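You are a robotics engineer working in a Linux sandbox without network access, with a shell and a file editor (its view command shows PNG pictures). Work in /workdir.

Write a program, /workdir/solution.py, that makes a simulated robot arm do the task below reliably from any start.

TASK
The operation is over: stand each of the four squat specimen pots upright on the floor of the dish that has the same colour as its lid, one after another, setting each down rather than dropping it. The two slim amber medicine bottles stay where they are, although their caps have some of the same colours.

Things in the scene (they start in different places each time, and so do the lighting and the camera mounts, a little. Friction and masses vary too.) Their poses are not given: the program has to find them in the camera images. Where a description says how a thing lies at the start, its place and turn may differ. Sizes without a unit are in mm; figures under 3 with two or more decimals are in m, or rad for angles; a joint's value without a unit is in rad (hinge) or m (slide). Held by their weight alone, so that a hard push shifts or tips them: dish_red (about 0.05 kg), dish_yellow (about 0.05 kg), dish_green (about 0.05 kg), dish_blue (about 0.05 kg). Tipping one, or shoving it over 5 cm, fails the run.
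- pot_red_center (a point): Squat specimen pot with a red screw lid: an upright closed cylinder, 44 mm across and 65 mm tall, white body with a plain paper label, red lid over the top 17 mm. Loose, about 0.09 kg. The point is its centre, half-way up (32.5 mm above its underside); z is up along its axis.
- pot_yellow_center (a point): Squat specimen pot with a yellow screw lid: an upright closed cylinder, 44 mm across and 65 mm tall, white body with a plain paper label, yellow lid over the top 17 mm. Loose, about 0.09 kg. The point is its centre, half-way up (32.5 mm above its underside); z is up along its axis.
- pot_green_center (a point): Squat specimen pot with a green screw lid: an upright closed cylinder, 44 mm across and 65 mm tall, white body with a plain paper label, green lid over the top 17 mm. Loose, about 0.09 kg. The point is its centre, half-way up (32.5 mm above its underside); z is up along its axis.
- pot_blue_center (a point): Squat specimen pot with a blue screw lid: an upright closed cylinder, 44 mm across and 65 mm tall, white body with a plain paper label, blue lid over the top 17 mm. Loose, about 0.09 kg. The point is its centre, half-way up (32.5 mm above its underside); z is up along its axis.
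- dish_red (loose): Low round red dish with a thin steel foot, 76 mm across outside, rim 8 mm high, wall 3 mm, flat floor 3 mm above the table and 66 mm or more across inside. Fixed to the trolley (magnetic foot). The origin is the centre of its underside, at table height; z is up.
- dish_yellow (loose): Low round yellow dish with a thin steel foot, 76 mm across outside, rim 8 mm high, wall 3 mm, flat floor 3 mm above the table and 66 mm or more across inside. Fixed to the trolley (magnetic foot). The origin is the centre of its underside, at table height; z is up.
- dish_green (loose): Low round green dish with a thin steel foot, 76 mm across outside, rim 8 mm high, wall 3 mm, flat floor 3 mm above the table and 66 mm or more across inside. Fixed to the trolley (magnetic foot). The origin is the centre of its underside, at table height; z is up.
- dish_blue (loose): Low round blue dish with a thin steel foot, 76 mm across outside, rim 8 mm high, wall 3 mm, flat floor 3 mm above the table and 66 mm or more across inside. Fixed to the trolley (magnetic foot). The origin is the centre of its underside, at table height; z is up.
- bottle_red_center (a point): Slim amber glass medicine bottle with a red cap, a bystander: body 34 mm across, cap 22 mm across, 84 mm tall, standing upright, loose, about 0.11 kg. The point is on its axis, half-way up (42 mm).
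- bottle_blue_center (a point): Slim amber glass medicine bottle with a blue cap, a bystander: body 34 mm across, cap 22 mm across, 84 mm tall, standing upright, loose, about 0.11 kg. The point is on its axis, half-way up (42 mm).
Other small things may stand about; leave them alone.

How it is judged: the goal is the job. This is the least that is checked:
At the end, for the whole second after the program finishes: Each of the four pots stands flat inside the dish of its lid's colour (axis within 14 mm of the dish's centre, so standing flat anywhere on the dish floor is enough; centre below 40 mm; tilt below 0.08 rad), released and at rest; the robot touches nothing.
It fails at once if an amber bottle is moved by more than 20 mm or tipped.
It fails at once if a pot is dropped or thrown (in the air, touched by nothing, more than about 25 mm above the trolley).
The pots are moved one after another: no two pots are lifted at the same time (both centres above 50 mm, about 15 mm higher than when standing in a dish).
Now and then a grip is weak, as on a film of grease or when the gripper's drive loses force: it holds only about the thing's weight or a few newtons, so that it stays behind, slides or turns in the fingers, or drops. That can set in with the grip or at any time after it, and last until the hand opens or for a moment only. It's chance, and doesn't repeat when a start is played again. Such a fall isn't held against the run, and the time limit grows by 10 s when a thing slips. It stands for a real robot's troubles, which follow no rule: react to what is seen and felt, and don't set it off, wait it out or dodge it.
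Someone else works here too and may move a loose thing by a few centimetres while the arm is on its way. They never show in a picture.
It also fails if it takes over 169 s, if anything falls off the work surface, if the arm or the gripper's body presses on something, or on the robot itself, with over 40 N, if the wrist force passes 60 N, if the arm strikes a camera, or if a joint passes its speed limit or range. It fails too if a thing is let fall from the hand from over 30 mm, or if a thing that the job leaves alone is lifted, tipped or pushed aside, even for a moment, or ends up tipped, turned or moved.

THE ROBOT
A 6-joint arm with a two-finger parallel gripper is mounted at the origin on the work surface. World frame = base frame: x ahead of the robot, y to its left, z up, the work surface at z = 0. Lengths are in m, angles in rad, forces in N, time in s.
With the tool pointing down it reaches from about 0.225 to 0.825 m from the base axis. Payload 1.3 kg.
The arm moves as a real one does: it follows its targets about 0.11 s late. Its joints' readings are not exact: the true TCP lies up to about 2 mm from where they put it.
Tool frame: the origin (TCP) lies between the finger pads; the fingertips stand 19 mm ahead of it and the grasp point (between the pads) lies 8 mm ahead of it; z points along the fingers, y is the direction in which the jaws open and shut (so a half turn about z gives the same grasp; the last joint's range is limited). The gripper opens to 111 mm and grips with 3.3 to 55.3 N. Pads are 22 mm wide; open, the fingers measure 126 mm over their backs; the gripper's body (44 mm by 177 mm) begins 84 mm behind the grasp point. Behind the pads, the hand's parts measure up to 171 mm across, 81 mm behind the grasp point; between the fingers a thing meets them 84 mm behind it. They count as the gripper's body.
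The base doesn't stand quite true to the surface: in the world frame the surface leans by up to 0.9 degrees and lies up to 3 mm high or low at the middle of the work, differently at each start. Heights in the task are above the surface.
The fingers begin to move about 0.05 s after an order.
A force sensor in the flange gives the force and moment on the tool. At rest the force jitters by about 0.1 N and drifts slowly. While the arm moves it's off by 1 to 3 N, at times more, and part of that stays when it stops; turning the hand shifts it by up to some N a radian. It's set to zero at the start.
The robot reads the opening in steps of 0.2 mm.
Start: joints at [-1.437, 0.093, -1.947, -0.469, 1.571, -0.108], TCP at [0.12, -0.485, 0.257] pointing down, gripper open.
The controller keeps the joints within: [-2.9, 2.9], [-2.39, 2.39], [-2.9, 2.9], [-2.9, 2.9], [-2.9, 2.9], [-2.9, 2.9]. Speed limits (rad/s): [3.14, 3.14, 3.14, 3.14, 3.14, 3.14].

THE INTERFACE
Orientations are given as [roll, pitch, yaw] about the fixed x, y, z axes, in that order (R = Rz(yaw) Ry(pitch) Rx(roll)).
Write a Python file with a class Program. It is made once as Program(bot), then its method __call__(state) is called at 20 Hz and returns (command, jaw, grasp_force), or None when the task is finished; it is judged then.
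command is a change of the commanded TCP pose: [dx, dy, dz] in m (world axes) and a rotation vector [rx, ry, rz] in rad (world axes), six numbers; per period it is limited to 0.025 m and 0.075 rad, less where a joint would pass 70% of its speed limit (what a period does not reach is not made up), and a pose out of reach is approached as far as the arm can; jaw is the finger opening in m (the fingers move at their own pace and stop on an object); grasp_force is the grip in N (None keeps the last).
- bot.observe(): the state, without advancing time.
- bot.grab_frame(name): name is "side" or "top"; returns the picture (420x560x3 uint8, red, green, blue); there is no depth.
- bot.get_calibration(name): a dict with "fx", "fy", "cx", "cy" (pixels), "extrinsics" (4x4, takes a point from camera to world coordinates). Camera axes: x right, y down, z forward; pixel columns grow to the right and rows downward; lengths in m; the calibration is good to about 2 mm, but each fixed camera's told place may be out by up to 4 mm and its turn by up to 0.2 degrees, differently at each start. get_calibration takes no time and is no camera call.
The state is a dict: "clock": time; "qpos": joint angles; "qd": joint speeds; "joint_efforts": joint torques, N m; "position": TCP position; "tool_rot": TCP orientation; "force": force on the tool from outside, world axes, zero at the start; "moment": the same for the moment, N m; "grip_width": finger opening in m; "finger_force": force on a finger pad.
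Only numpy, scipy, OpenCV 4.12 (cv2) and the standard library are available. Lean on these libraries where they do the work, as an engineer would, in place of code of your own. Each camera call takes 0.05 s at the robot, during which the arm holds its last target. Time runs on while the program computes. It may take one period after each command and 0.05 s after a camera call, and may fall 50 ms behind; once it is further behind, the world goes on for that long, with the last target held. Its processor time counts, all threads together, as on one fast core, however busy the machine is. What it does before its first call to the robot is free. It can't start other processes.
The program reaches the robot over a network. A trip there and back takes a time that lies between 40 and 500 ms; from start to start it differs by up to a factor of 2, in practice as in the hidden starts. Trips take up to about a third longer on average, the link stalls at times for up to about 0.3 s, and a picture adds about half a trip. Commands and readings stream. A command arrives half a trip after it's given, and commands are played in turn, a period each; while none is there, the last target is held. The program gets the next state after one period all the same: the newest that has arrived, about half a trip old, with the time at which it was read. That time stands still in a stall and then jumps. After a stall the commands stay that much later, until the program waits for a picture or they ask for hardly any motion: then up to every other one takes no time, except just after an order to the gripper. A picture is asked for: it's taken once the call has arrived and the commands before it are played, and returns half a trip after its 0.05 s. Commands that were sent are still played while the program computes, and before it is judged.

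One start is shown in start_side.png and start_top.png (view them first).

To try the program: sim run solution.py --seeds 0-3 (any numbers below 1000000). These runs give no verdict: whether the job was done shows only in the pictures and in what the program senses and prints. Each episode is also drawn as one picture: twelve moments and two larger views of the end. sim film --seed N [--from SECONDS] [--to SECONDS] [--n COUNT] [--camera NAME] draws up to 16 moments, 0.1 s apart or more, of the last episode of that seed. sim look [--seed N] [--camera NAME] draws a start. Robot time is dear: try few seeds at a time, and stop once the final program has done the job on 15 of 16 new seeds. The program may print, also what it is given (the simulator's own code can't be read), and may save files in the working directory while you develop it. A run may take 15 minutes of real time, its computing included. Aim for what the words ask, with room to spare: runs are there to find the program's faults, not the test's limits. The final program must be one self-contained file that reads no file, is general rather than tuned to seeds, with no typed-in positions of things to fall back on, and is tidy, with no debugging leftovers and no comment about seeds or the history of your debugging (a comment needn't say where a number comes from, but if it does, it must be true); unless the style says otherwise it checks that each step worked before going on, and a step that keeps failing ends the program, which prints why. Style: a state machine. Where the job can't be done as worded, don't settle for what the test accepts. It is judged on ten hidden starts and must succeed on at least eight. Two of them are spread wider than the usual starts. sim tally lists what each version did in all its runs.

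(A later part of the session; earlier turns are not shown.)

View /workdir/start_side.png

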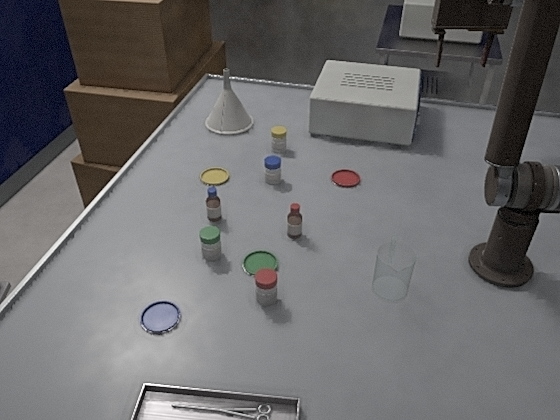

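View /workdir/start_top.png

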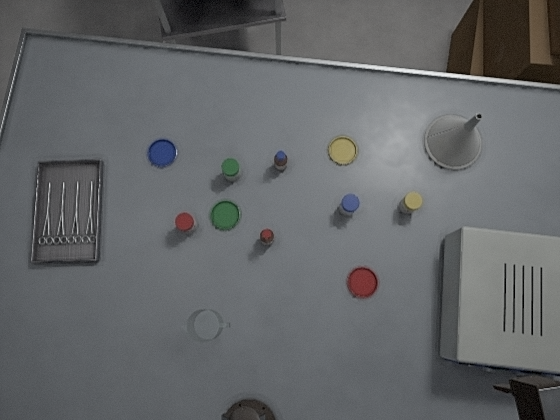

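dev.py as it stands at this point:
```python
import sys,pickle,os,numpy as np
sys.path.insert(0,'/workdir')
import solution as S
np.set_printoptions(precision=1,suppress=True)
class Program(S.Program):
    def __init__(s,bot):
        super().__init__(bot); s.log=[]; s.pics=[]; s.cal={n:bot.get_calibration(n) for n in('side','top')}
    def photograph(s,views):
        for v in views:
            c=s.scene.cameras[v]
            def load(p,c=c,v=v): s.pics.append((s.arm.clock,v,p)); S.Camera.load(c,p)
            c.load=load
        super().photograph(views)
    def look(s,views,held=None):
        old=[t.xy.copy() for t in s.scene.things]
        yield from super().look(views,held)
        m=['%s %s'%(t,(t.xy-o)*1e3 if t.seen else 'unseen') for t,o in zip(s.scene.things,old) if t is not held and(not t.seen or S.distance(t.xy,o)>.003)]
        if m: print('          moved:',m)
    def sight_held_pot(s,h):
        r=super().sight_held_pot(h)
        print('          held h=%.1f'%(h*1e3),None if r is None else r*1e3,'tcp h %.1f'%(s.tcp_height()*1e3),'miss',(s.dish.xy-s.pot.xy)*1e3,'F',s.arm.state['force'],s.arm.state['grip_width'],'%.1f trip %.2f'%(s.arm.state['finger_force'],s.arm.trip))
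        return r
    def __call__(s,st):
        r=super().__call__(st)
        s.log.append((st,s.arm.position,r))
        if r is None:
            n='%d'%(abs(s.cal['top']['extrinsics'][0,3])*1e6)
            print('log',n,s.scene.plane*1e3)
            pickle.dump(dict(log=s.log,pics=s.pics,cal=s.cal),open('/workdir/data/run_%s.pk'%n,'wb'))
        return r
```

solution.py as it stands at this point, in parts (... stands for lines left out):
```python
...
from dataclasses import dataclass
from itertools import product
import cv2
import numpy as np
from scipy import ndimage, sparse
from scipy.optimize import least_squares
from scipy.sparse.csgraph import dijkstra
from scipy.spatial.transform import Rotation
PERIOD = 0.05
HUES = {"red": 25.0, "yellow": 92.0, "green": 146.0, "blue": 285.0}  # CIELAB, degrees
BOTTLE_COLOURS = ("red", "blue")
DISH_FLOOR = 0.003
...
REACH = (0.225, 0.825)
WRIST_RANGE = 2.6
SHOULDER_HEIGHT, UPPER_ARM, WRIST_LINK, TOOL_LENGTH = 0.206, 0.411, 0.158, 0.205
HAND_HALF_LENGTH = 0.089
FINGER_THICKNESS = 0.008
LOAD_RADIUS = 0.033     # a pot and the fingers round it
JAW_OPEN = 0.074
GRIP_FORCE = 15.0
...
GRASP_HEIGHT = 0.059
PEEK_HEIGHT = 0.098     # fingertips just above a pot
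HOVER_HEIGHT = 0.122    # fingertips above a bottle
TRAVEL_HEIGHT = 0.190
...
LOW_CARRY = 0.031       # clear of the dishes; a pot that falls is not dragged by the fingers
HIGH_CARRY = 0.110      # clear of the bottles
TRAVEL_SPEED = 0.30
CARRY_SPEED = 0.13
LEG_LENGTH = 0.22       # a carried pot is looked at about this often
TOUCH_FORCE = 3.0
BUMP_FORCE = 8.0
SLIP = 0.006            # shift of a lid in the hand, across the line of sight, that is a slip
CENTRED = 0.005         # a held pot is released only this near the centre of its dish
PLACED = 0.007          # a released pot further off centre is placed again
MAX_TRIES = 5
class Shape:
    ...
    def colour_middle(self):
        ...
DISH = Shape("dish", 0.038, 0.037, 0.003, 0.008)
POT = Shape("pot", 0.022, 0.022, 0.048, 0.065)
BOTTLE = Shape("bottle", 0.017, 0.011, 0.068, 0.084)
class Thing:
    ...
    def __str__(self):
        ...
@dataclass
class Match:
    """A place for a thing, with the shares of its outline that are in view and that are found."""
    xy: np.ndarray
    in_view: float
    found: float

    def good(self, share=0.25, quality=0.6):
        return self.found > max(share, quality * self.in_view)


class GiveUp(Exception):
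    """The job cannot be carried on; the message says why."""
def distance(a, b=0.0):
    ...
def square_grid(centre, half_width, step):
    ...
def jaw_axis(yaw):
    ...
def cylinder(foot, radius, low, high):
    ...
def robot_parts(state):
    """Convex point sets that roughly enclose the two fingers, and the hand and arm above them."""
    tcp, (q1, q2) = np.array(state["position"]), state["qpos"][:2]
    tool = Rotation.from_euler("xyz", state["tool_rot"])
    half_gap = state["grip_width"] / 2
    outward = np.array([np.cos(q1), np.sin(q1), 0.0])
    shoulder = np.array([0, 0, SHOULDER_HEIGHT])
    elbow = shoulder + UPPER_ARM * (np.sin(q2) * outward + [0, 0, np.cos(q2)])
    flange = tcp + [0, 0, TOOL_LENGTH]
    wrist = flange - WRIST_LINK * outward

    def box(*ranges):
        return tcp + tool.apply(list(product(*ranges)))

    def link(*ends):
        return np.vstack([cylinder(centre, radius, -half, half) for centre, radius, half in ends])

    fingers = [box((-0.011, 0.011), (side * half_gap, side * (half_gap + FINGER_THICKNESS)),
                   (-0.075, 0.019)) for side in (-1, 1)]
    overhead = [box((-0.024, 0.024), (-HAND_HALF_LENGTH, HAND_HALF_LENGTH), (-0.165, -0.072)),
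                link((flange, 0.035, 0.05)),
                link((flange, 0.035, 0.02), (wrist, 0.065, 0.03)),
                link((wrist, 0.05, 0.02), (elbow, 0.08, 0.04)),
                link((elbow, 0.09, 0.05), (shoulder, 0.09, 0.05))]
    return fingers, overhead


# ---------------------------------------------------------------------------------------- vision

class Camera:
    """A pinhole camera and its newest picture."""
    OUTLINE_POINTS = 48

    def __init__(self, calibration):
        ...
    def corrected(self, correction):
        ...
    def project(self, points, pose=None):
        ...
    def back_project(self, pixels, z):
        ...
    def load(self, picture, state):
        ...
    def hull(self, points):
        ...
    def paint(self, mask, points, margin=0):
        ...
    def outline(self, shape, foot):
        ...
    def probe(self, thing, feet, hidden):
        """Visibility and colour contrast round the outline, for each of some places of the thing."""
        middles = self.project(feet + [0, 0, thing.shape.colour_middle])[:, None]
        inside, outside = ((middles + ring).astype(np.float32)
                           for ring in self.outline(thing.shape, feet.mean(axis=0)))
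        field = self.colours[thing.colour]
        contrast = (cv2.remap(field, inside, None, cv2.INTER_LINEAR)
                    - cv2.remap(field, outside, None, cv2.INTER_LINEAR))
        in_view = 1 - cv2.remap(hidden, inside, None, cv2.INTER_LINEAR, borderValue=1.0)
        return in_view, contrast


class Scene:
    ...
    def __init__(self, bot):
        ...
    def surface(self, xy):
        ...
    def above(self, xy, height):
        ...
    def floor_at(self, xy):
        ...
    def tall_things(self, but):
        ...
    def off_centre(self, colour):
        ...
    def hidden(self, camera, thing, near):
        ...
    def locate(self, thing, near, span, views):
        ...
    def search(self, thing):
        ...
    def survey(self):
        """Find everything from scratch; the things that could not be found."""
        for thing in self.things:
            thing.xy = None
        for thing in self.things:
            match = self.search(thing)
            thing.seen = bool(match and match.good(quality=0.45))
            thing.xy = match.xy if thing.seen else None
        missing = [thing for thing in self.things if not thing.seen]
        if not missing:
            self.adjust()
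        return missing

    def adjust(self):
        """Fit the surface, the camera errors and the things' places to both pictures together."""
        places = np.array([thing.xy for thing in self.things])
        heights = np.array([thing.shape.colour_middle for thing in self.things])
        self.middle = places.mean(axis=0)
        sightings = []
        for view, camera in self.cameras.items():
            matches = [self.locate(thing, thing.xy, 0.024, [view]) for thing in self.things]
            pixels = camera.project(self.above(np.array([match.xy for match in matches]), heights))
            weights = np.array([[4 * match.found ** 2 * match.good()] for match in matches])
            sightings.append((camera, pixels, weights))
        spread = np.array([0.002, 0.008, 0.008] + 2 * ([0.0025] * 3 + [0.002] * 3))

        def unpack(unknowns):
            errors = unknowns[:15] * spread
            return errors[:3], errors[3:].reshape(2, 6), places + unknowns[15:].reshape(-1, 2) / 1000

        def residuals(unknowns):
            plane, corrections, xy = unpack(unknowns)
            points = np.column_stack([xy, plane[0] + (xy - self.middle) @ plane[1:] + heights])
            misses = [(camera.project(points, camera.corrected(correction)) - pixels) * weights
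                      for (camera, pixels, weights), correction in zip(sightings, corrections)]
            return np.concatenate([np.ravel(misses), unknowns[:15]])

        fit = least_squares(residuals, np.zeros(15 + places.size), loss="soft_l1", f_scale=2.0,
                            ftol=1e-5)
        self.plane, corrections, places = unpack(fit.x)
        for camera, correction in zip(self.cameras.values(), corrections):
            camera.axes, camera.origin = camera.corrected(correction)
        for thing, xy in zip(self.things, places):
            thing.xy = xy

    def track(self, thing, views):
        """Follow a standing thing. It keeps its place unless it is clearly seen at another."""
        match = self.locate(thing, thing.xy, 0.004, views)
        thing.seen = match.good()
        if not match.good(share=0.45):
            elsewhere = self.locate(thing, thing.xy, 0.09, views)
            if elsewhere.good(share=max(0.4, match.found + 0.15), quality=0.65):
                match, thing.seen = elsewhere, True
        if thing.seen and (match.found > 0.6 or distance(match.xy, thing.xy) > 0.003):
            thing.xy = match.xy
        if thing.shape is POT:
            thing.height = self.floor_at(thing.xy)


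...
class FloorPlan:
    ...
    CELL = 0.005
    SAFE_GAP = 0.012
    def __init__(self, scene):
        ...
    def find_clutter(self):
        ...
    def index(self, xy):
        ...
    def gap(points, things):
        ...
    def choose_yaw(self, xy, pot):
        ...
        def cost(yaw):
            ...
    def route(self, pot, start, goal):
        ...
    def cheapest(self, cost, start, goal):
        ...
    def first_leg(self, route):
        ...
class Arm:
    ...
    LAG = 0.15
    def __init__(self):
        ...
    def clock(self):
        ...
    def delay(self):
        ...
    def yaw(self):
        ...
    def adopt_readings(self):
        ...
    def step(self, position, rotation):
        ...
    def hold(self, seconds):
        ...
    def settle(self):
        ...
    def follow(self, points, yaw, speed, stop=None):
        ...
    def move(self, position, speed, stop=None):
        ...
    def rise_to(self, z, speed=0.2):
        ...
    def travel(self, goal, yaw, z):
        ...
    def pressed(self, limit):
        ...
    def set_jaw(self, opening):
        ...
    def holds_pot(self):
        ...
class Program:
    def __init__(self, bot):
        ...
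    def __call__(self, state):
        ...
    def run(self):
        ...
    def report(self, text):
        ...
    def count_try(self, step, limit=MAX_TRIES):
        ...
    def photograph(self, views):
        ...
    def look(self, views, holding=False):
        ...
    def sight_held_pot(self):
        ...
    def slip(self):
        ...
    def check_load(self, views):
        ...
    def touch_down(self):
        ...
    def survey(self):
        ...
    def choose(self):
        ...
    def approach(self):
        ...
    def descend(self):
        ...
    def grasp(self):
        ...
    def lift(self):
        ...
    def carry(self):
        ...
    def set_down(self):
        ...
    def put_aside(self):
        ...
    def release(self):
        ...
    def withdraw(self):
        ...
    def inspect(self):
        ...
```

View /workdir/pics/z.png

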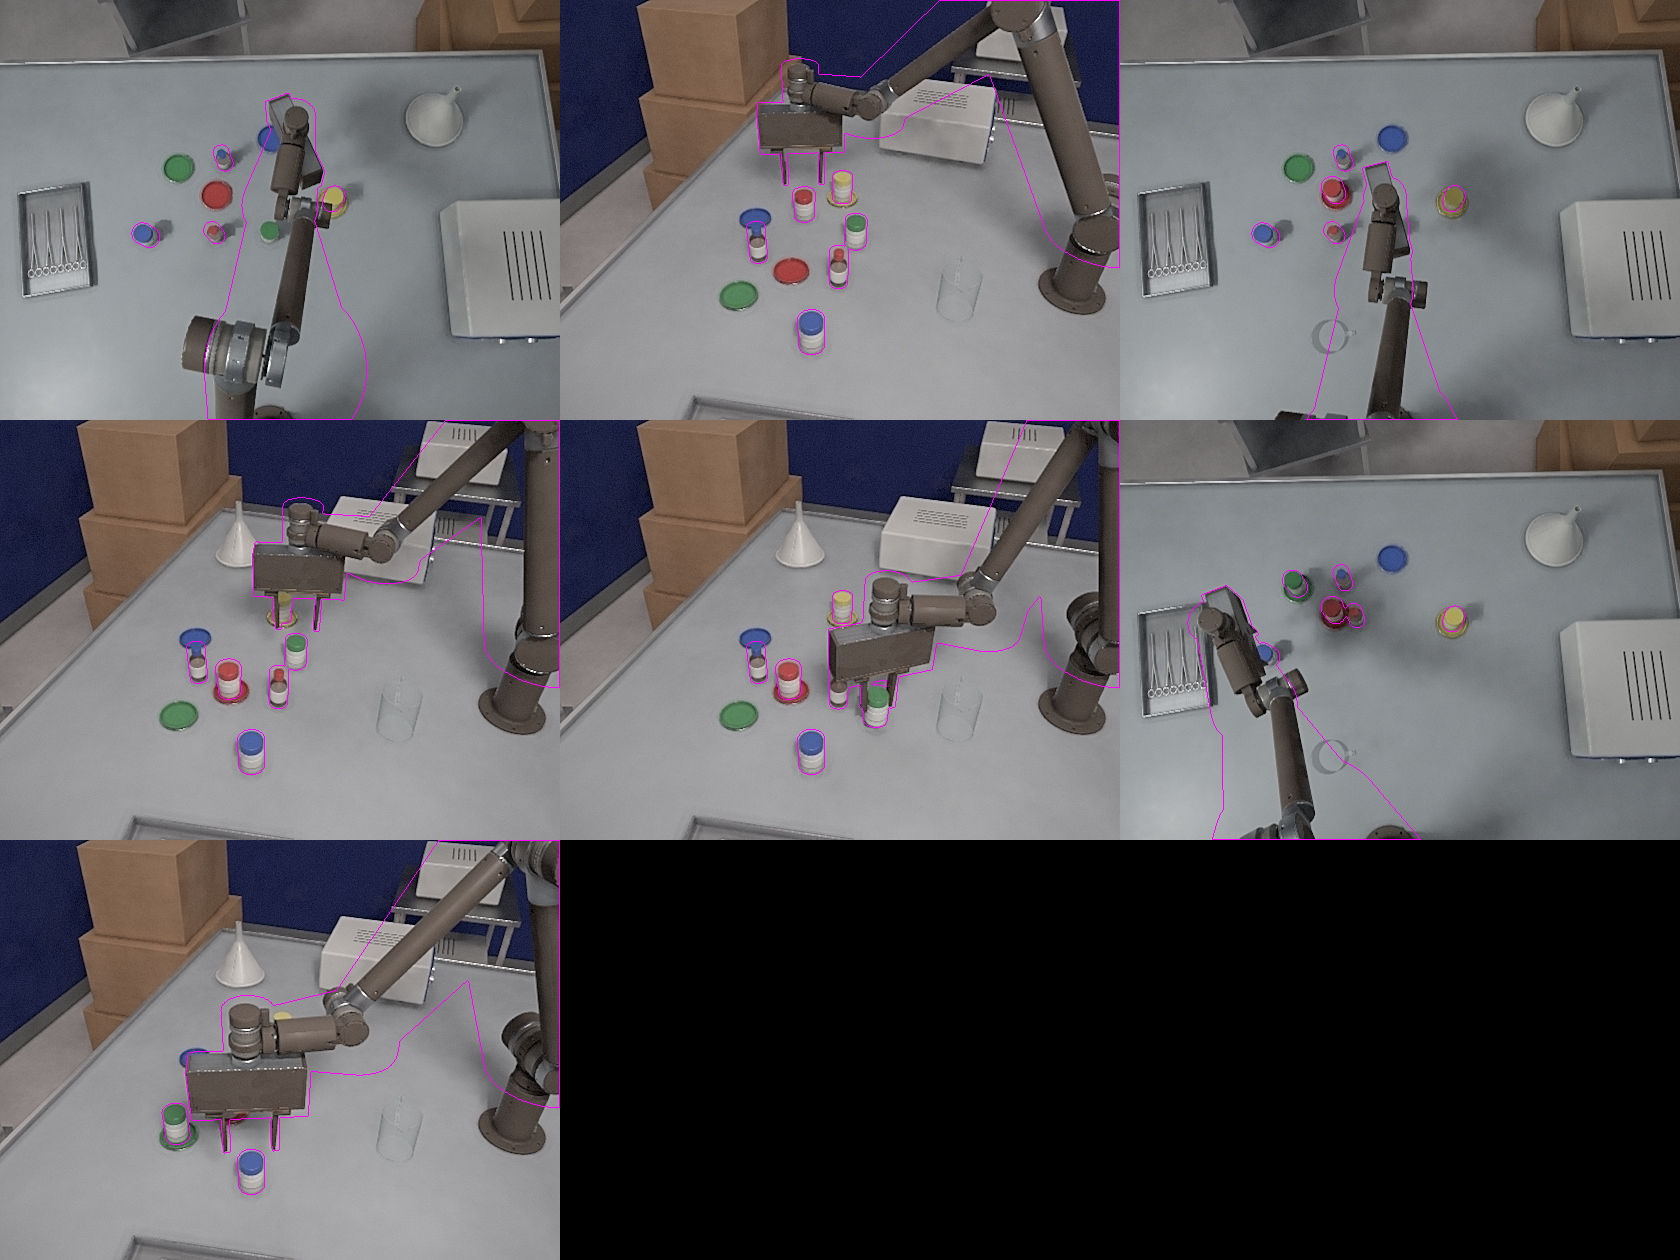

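```bash
cd /workdir; python3 - <<'E'
s=open('/workdir/solution.py').read()
s=s.replace("return in_view, contrast\n","return in_view, contrast / self.EDGE_CONTRAST\n").replace("    OUTLINE_POINTS = 48\n","    OUTLINE_POINTS = 48\n    EDGE_CONTRAST = 0.75  # across a clear colour edge, which the camera blurs\n")
s=s.replace("share=0.25, quality=0.6","share=0.28, quality=0.6").replace("match.good(quality=0.45)","match.good(quality=0.5)").replace("[4 * match.found ** 2 * match.good()]","[3 * match.found ** 2 * match.good()]")
s=s.replace("match.good(share=0.45)","match.good(share=0.55, quality=0.75)").replace("share=max(0.4, match.found + 0.15), quality=0.65","share=max(0.5, match.found + 0.2), quality=0.78").replace("match.found > 0.6 or","match.found > 0.75 or")
open('/workdir/solution.py','w').write(s)
E
python3 t2.py 255838 | grep -v HELD | tail -22
cat > dev.py <<'E'
import sys,pickle,os,numpy as np
sys.path.insert(0,'/workdir')
import solution as S
np.set_printoptions(precision=1,suppress=True)
class Program(S.Program):
    def __init__(s,bot):
        super().__init__(bot); s.log=[]; s.pics=[]; s.cal={n:bot.get_calibration(n) for n in('side','top')}
    def photograph(s,views):
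        for v in views:
            c=s.scene.cameras[v]
            def load(p,st,c=c,v=v): s.pics.append((s.arm.clock,v,p)); S.Camera.load(c,p,st)
            c.load=load
        super().photograph(views)
    def look(s,views,holding=False):
        old=[t.xy.copy() for t in s.scene.things]
        yield from super().look(views,holding)
        m=['%s %s'%(t,(t.xy-o)*1e3) for t,o in zip(s.scene.things,old) if not(holding and t is s.pot) and S.distance(t.xy,o)>.003]
        if m: print('          moved:',m)
        st=s.arm.state
        if holding: print('      %.1f h=%.1f'%(st['clock'],s.pot.height*1e3),(s.pot.xy-st['position'][:2])*1e3,'' if s.pot.seen else 'UNSEEN','slip %.1f'%(s.slip()*1e3),'miss',(s.dish.xy-s.pot.xy)*1e3,'Fz %.1f w %.1f f %.1f'%(st['force'][2],st['grip_width']*1e3,st['finger_force']),'err %.1f'%(S.distance(st['position'],s.arm.position)*1e3))
    def __call__(s,st):
        r=super().__call__(st)
        s.log.append((st,s.arm.position,r))
        if r is None:
            n='%d'%(abs(s.cal['top']['extrinsics'][0,3])*1e6)
            print('log',n,s.scene.plane*1e3,s.arm.trip)
            pickle.dump(dict(log=s.log,pics=s.pics,cal=s.cal),open('/workdir/data/run_%s.pk'%n,'wb'))
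        return r
E
sim run dev.py --seeds 0-3
```

```text
yellow pot [ 597.4 -266. ] [ 0.4 -0.4] 0.96/1.00 [ 0.  -0.4] 0.98/1.00
green pot [463.   -9.8] [ 0.  -0.4] 0.98/1.00 [0.  0.4] 0.97/1.00
blue pot [462.1 289.4] [ 0.  -0.4] 1.03/1.00 [0.  0.4] 1.06/1.00
red bottle [462.3 122.4] [0.  0.8] 1.04/1.00 [ 0.  -0.4] 1.06/1.00
blue bottle [651.  102.9] [ 0. -2.] 0.53/0.47 [0.4 0. ] 1.03/1.00
5.7 0.17 []
7.3 0.13 []
22.1 0.13 []
26.0 0.16 []
27.7 0.08 []
43.4 0.18 []
47.4 0.15 ['yellow pot - 0.20/0.37']
49.0 0.15 []
74.3 0.16 []
78.3 0.34 []
80.2 0.29 []
101.8 0.12 []
105.9 0.14 ['blue pot [ 1.2 -2.4] 0.93/0.84', 'red bottle [ 0.8 -2. ] 1.03/1.00']
107.5 0.14 []
120.2 0.16 []
124.7 0.18 []
[('red', np.float64(4.2)), ('yellow', np.float64(5.9)), ('green', np.float64(1.9)), ('blue', np.float64(2.3))]
seed 0: ran (105.24 s, 2.82 s of it while the program computed)
  peaks (forces smoothed over 0.04 s; joint_speed as a share of its limit): {'wrist_N': 9.66, 'joint_speed': 0.27}
  printed:
       1.1 s  Fetching the yellow pot.
          9.7 h=-0.0 [0.  4.8]  slip 2.7 miss [-56.1 100. ] Fz -0.0 w 43.6 f 15.0 err 6.6
          11.7 h=35.5 [0.4 4. ]  slip 0.5 miss [-56.3 101.7] Fz -1.9 w 43.6 f 15.0 err 6.5
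          13.1 h=35.9 [0.  2.8]  slip 1.2 miss [-35.3  63.4] Fz -1.3 w 43.6 f 15.0 err 7.7
          14.7 h=35.8 [0.4 3.2]  slip 0.9 miss [-0.4  6.7] Fz -1.8 w 43.6 f 15.0 err 6.2
          19.6 h=3.0 [0.4 4.8]  slip 0.4 miss [1.7 1.1] Fz -1.4 w 43.6 f 15.0 err 4.6
      22.0 s  Fetching the red pot.
              moved: ['yellow dish [-2.8  1.2]']
          30.0 h=-0.0 [0.4 4.4]  slip 3.0 miss [-41.8 195.3] Fz -0.0 w 43.6 f 15.0 err 6.6
          32.0 h=35.5 [0.8 4.4]  slip 0.4 miss [-42.  194.9] Fz -1.0 w 43.6 f 15.0 err 6.4
          34.2 h=35.7 [0.8 3.6]  slip 0.6 miss [ 7.3 78.9] Fz -0.7 w 43.6 f 15.0 err 6.7
          35.9 h=35.7 [0.4 4. ]  slip 0.3 miss [-0.4  5.8] Fz -0.7 w 43.6 f 15.0 err 6.3
              moved: ['blue bottle [ 1.2 -4. ]']
          40.9 h=3.0 [0.4 4.8]  slip 0.3 miss [1.8 2.1] Fz -0.8 w 43.6 f 15.0 err 5.5
      43.5 s  Fetching the green pot.
              moved: ['blue bottle [-1.2  4. ]']
          51.7 h=0.0 [0.8 5.2]  slip 3.6 miss [176.7 233.3] Fz -0.2 w 43.6 f 15.0 err 6.8
          53.7 h=35.6 [1.2 4.8]  slip 0.4 miss [176.3 233.1] Fz -1.3 w 43.6 f 15.0 err 6.6
          56.5 h=35.8 [-0.8  5.6]  slip 1.4 miss [-13.3 307.6] Fz -1.4 w 43.6 f 15.0 err 6.8
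          59.2 h=34.3 [-4.   8.8]  slip 3.9 miss [-136.4  212.5] Fz -1.2 w 43.6 f 15.0 err 4.1
          61.9 h=35.7 [-1.6  5.6]  slip 2.1 miss [-65.8  34. ] Fz -1.5 w 43.6 f 15.0 err 6.9
          63.5 h=35.9 [-0.4  4.4]  slip 1.4 miss [1.7 4.6] Fz -1.1 w 43.6 f 15.0 err 6.2
          68.7 h=3.5 [-1.6  6.4]  slip 2.1 miss [0.6 0.8] Fz 5.6 w 43.6 f 15.0 err 4.5
      71.2 s  Fetching the blue pot.
          79.8 h=0.0 [0.8 4.8]  slip 4.0 miss [ 252.5 -308.2] Fz 0.2 w 43.6 f 15.0 err 6.7
          82.0 h=35.6 [1.2 4.8]  slip 0.4 miss [ 251.8 -308.5] Fz -0.8 w 43.6 f 15.0 err 6.5
          84.6 h=35.9 [-0.4  4. ]  slip 1.4 miss [  79.7 -348.8] Fz -0.6 w 43.6 f 15.0 err 6.2
          87.2 h=35.8 [-2.4  6.4]  slip 2.6 miss [ -32.9 -236.6] Fz -1.2 w 43.6 f 15.0 err 5.8
          89.7 h=35.7 [-1.2  6.8]  slip 1.8 miss [-28.8 -61.9] Fz -1.4 w 43.6 f 15.0 err 5.6
          91.3 h=35.7 [-1.2  1.2]  slip 3.7 miss [2.2 5.8] Fz -0.9 w 43.6 f 15.0 err 5.2
          96.3 h=5.0 [-1.2  5.6]  slip 1.7 miss [-0.1  1.3] Fz 6.5 w 43.6 f 15.0 err 5.3
              moved: ['blue pot [ 1.2 -2.8]']
     103.7 s  Done. Off centre: red 1.4 mm, yellow 2.4 mm, green 1.0 mm, blue 4.3 mm
    log 255838 [ 0.4 -4.  10.8] 0.20841785773396013
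seed 1: ran (107.88 s, 2.42 s of it while the program computed)
  peaks (forces smoothed over 0.04 s; joint_speed as a share of its limit): {'wrist_N': 2.87, 'joint_speed': 0.28}
  printed:
       1.3 s  Fetching the blue pot.
          9.7 h=0.0 [-2.4  4. ]  slip 2.7 miss [ 48.4 211. ] Fz 0.1 w 43.6 f 15.0 err 12.3
          11.9 h=41.7 [-2.   3.2]  slip 0.5 miss [ 47.6 210.5] Fz -1.7 w 43.6 f 15.0 err 11.9
          14.3 h=40.2 [-2.   1.2]  slip 1.6 miss [-5.  77.1] Fz -1.2 w 43.6 f 15.0 err 10.7
          16.0 h=41.9 [-1.2  3.6]  slip 1.1 miss [-5.3  6.1] Fz -1.6 w 43.6 f 15.0 err 12.4
          21.7 h=14.6 [-1.6  4. ]  slip 0.8 miss [-2.4  0.7] Fz -1.4 w 43.6 f 15.0 err 11.9
              moved: ['blue pot [-2.8  6. ]']
      24.1 s  Fetching the green pot.
          32.5 h=0.0 [-1.2  4.8]  slip 2.8 miss [151.6 264.2] Fz -0.1 w 43.6 f 15.0 err 12.1
          34.7 h=41.8 [-0.8  4.8]  slip 0.3 miss [150.8 263.6] Fz -1.3 w 43.6 f 15.0 err 12.0
          36.8 h=41.8 [-0.4  4.8]  slip 0.5 miss [112.3 143.8] Fz -1.1 w 43.6 f 15.0 err 11.6
              moved: ['blue pot [ 2.  -7.2]']
          38.9 h=41.8 [-0.4  5.6]  slip 0.7 miss [50.3 41.4] Fz -1.0 w 43.6 f 15.0 err 11.7
          40.5 h=41.8 [-1.6  5.2]  slip 0.6 miss [-2.8  2.3] Fz -1.1 w 43.6 f 15.0 err 11.5
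          46.2 h=14.6 [-1.2  4.8]  slip 0.4 miss [-2.   2.7] Fz -1.5 w 43.6 f 15.0 err 11.8
              moved: ['green pot [-3.6  2. ]', 'blue pot [-1.2  4. ]']
      48.6 s  Fetching the yellow pot.
              moved: ['blue pot [-0.8  3.2]']
          55.7 h=-0.0 [-1.2  4.8]  slip 3.2 miss [-243.7  111.5] Fz 0.1 w 43.6 f 15.0 err 12.1
          58.0 h=41.7 [-1.6  4. ]  slip 0.8 miss [-243.6  113. ] Fz -1.3 w 43.6 f 15.0 err 11.9
          60.5 h=41.9 [-0.8  5.6]  slip 0.8 miss [-135.9  176.8] Fz -1.3 w 43.6 f 15.0 err 12.2
          63.1 h=42.1 [0.  4.8]  slip 1.2 miss [-19.6  69.1] Fz -1.4 w 43.6 f 15.0 err 11.9
          64.8 h=41.8 [0.4 3.6]  slip 1.7 miss [-5.   4.1] Fz -0.7 w 43.6 f 15.0 err 11.7
          70.6 h=14.6 [0.  4.4]  slip 1.2 miss [-2.4  1.9] Fz -1.4 w 43.6 f 15.0 err 11.9
              moved: ['yellow pot [-3.6  6.4]']
      73.1 s  Fetching the red pot.
          81.5 h=0.0 [-2.4  5.2]  slip 4.1 miss [ 149.4 -273.3] Fz 0.1 w 43.6 f 15.0 err 12.1
          83.9 h=41.7 [-2.8  6. ]  slip 0.6 miss [ 150. -274.] Fz -1.1 w 43.6 f 15.0 err 11.9
          86.6 h=41.9 [-3.2  6. ]  slip 0.9 miss [  56.5 -374.3] Fz -0.6 w 43.6 f 15.0 err 12.0
          89.2 h=41.8 [-5.2  9.6]  slip 3.5 miss [ -34.1 -249.5] Fz -0.8 w 43.6 f 15.0 err 11.8
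          91.8 h=41.9 [-4. 10.]  slip 3.1 miss [ -3.3 -72.2] Fz -0.6 w 43.6 f 15.0 err 12.0
          93.5 h=41.9 [-4.   7.2]  slip 1.6 miss [-3.5  3. ] Fz -0.9 w 43.6 f 15.0 err 12.1
          99.0 h=14.4 [-4.4  7.6]  slip 1.9 miss [-0.4  0.5] Fz -0.8 w 43.6 f 15.0 err 11.6
              moved: ['red pot [-4.4  3.2]']
     106.3 s  Done. Off centre: red 4.8 mm, yellow 4.6 mm, green 1.7 mm, blue 5.7 mm
    log 255335 [  0.7 -10.5   2.6] 0.22699787660041348
seed 2: ran (132.32 s, 3.93 s of it while the program computed)
  peaks (forces smoothed over 0.04 s; joint_speed as a share of its limit): {'wrist_N': 12.36, 'joint_speed': 0.38}; upsets: ['pot_red was moved 19 mm at 32.5 s']
  printed:
       1.1 s  Fetching the green pot.
          9.1 h=-0.0 [6.  3.6]  slip 6.7 miss [-70.3 615.7] Fz -0.0 w 43.6 f 15.0 err 3.7
          10.9 h=32.5 [6.8 2.8]  slip 0.7 miss [-71.2 616.1] Fz -1.3 w 43.6 f 15.0 err 3.3
          13.6 h=32.6 [6.8 4. ]  slip 0.6 miss [ 16.  443.6] Fz -1.0 w 43.8 f 11.0 err 3.4
          16.2 h=32.6 [6.4 4.4]  slip 0.4 miss [ 36.8 252.7] Fz -0.8 w 43.8 f 11.0 err 3.2
          17.9 h=32.6 [6.2 3.9] UNSEEN slip 0.0 miss [ 17.8 143.2] Fz 0.3 w 0.4 f 0.0 err 4.4
      17.9 s  The green pot has left the hand.
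      25.6 s  The green pot has moved 74 mm.
              moved: ['green pot [-18.8 -72. ]']
      25.6 s  Fetching the blue pot.
      34.4 s  The red pot has moved 19 mm.
              moved: ['red pot [16.8 -8.8]']
          34.4 h=0.0 [6.  4.8]  slip 7.3 miss [   6.8 -250.1] Fz 0.2 w 43.6 f 15.0 err 3.6
          36.4 h=32.5 [6.4 4.4]  slip 0.8 miss [   6.4 -249.9] Fz -1.1 w 43.6 f 15.0 err 3.4
          39.0 h=32.5 [4.4 3.2]  slip 2.7 miss [  3.5 -67.6] Fz -0.8 w 43.6 f 15.0 err 1.8
          40.7 h=32.5 [3.2 0. ]  slip 4.9 miss [3.8 7.7] Fz -1.0 w 43.6 f 15.0 err 1.6
          44.6 h=3.7 [6.8 5.6]  slip 0.4 miss [-1.9  1.2] Fz 7.9 w 43.6 f 14.9 err 4.2
      47.0 s  Fetching the red pot.
          56.1 h=-0.0 [5.6 5.2]  slip 7.5 miss [-205.9  -87. ] Fz 0.2 w 43.6 f 15.0 err 4.0
          58.1 h=32.4 [6.  5.2]  slip 0.4 miss [-206.1  -87.4] Fz -0.8 w 43.6 f 15.0 err 3.6
          60.7 h=32.5 [5.2 5.2]  slip 0.4 miss [-278.7   64.5] Fz -0.9 w 43.6 f 15.0 err 2.2
          63.1 h=32.8 [6.4 5.2]  slip 0.8 miss [-164.8  169.9] Fz -0.7 w 43.6 f 15.0 err 2.8
          65.5 h=32.6 [6.4 4.8]  slip 0.8 miss [-44.8  57.4] Fz -0.9 w 43.6 f 15.0 err 3.4
          67.2 h=32.6 [7.2 5.2]  slip 1.6 miss [-0.1  1.9] Fz -0.9 w 43.6 f 15.0 err 2.9
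          71.2 h=2.9 [6.8 4.8]  slip 1.2 miss [-1.4  2.6] Fz 6.8 w 43.6 f 15.0 err 3.3
      73.6 s  Fetching the green pot.
          81.7 h=-0.0 [6.  5.2]  slip 7.3 miss [ 32.5 212.6] Fz 0.0 w 43.8 f 8.8 err 3.7
          83.7 h=32.6 [-2. 34.]  slip 21.7 miss [ 40.3 183.1] Fz -0.5 w 0.4 f 0.0 err 3.3
      83.7 s  The green pot has left the hand.
      86.1 s  The green pot has moved 31 mm.
              moved: ['green pot [  3.6 -30.8]']
      86.1 s  Fetching the green pot.
          92.2 h=-0.0 [5.6 6.4]  slip 7.5 miss [ 32.6 210.8] Fz 0.0 w 43.6 f 15.0 err 3.9
          94.2 h=32.6 [5.6 6. ]  slip 0.3 miss [ 33.2 210.2] Fz -1.3 w 43.6 f 15.0 err 3.3
          96.6 h=33.1 [6. 6.]  slip 0.5 miss [ 1.1 69.5] Fz -0.9 w 43.6 f 15.0 err 3.7
          98.3 h=32.5 [4.8 8.4]  slip 1.8 miss [ 3.7 -0.9] Fz -0.9 w 43.6 f 15.0 err 3.5
          102.4 h=3.0 [4.8 8.8]  slip 2.1 miss [-1.6 -1.2] Fz 6.8 w 43.6 f 14.9 err 1.4
     105.0 s  Fetching the yellow pot.
          113.5 h=-0.0 [5.2 4.8]  slip 7.0 miss [ -86.4 -203.2] Fz 0.1 w 43.6 f 15.0 err 3.4
          115.5 h=32.4 [5.2 5.2]  slip 0.3 miss [ -86.6 -204. ] Fz -0.7 w 43.6 f 15.0 err 3.3
              moved: ['red pot [ 1.2 -2.8]']
          117.8 h=32.7 [6.4 4. ]  slip 1.1 miss [-19.1 -61.8] Fz -0.4 w 43.6 f 15.0 err 4.1
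          119.6 h=32.7 [6. 6.]  slip 1.3 miss [1.  1.3] Fz -1.2 w 43.6 f 15.0 err 3.5
          123.5 h=3.2 [6.8 3.6]  slip 1.5 miss [-2.7  3.6] Fz 9.1 w 43.6 f 15.0 err 3.3
     130.7 s  Done. Off centre: red 2.2 mm, yellow 3.9 mm, green 1.9 mm, blue 3.3 mm
    log 247026 [-0.   3.2 12.4] 0.2042601595782986
seed 3: ran (3.45 s, 0.11 s of it while the program computed)
  peaks (forces smoothed over 0.04 s; joint_speed as a share of its limit): {'wrist_N': 0.59, 'joint_speed': 0.01}
  printed:
       0.6 s  Not found: blue bottle
       1.3 s  Not found: blue bottle
       2.0 s  Not found: blue bottle
       2.0 s  Stopped: could not find every pot, dish and bottle in 3 tries.
    log 245673 [0. 0. 0.] 0.1991077205333333
seed 0 drawn, picture: /workdir/pics/film_7_0.png
seed 1 drawn, picture: /workdir/pics/film_7_1.png
seed 2 drawn, picture: /workdir/pics/film_7_2.png
4 run
```

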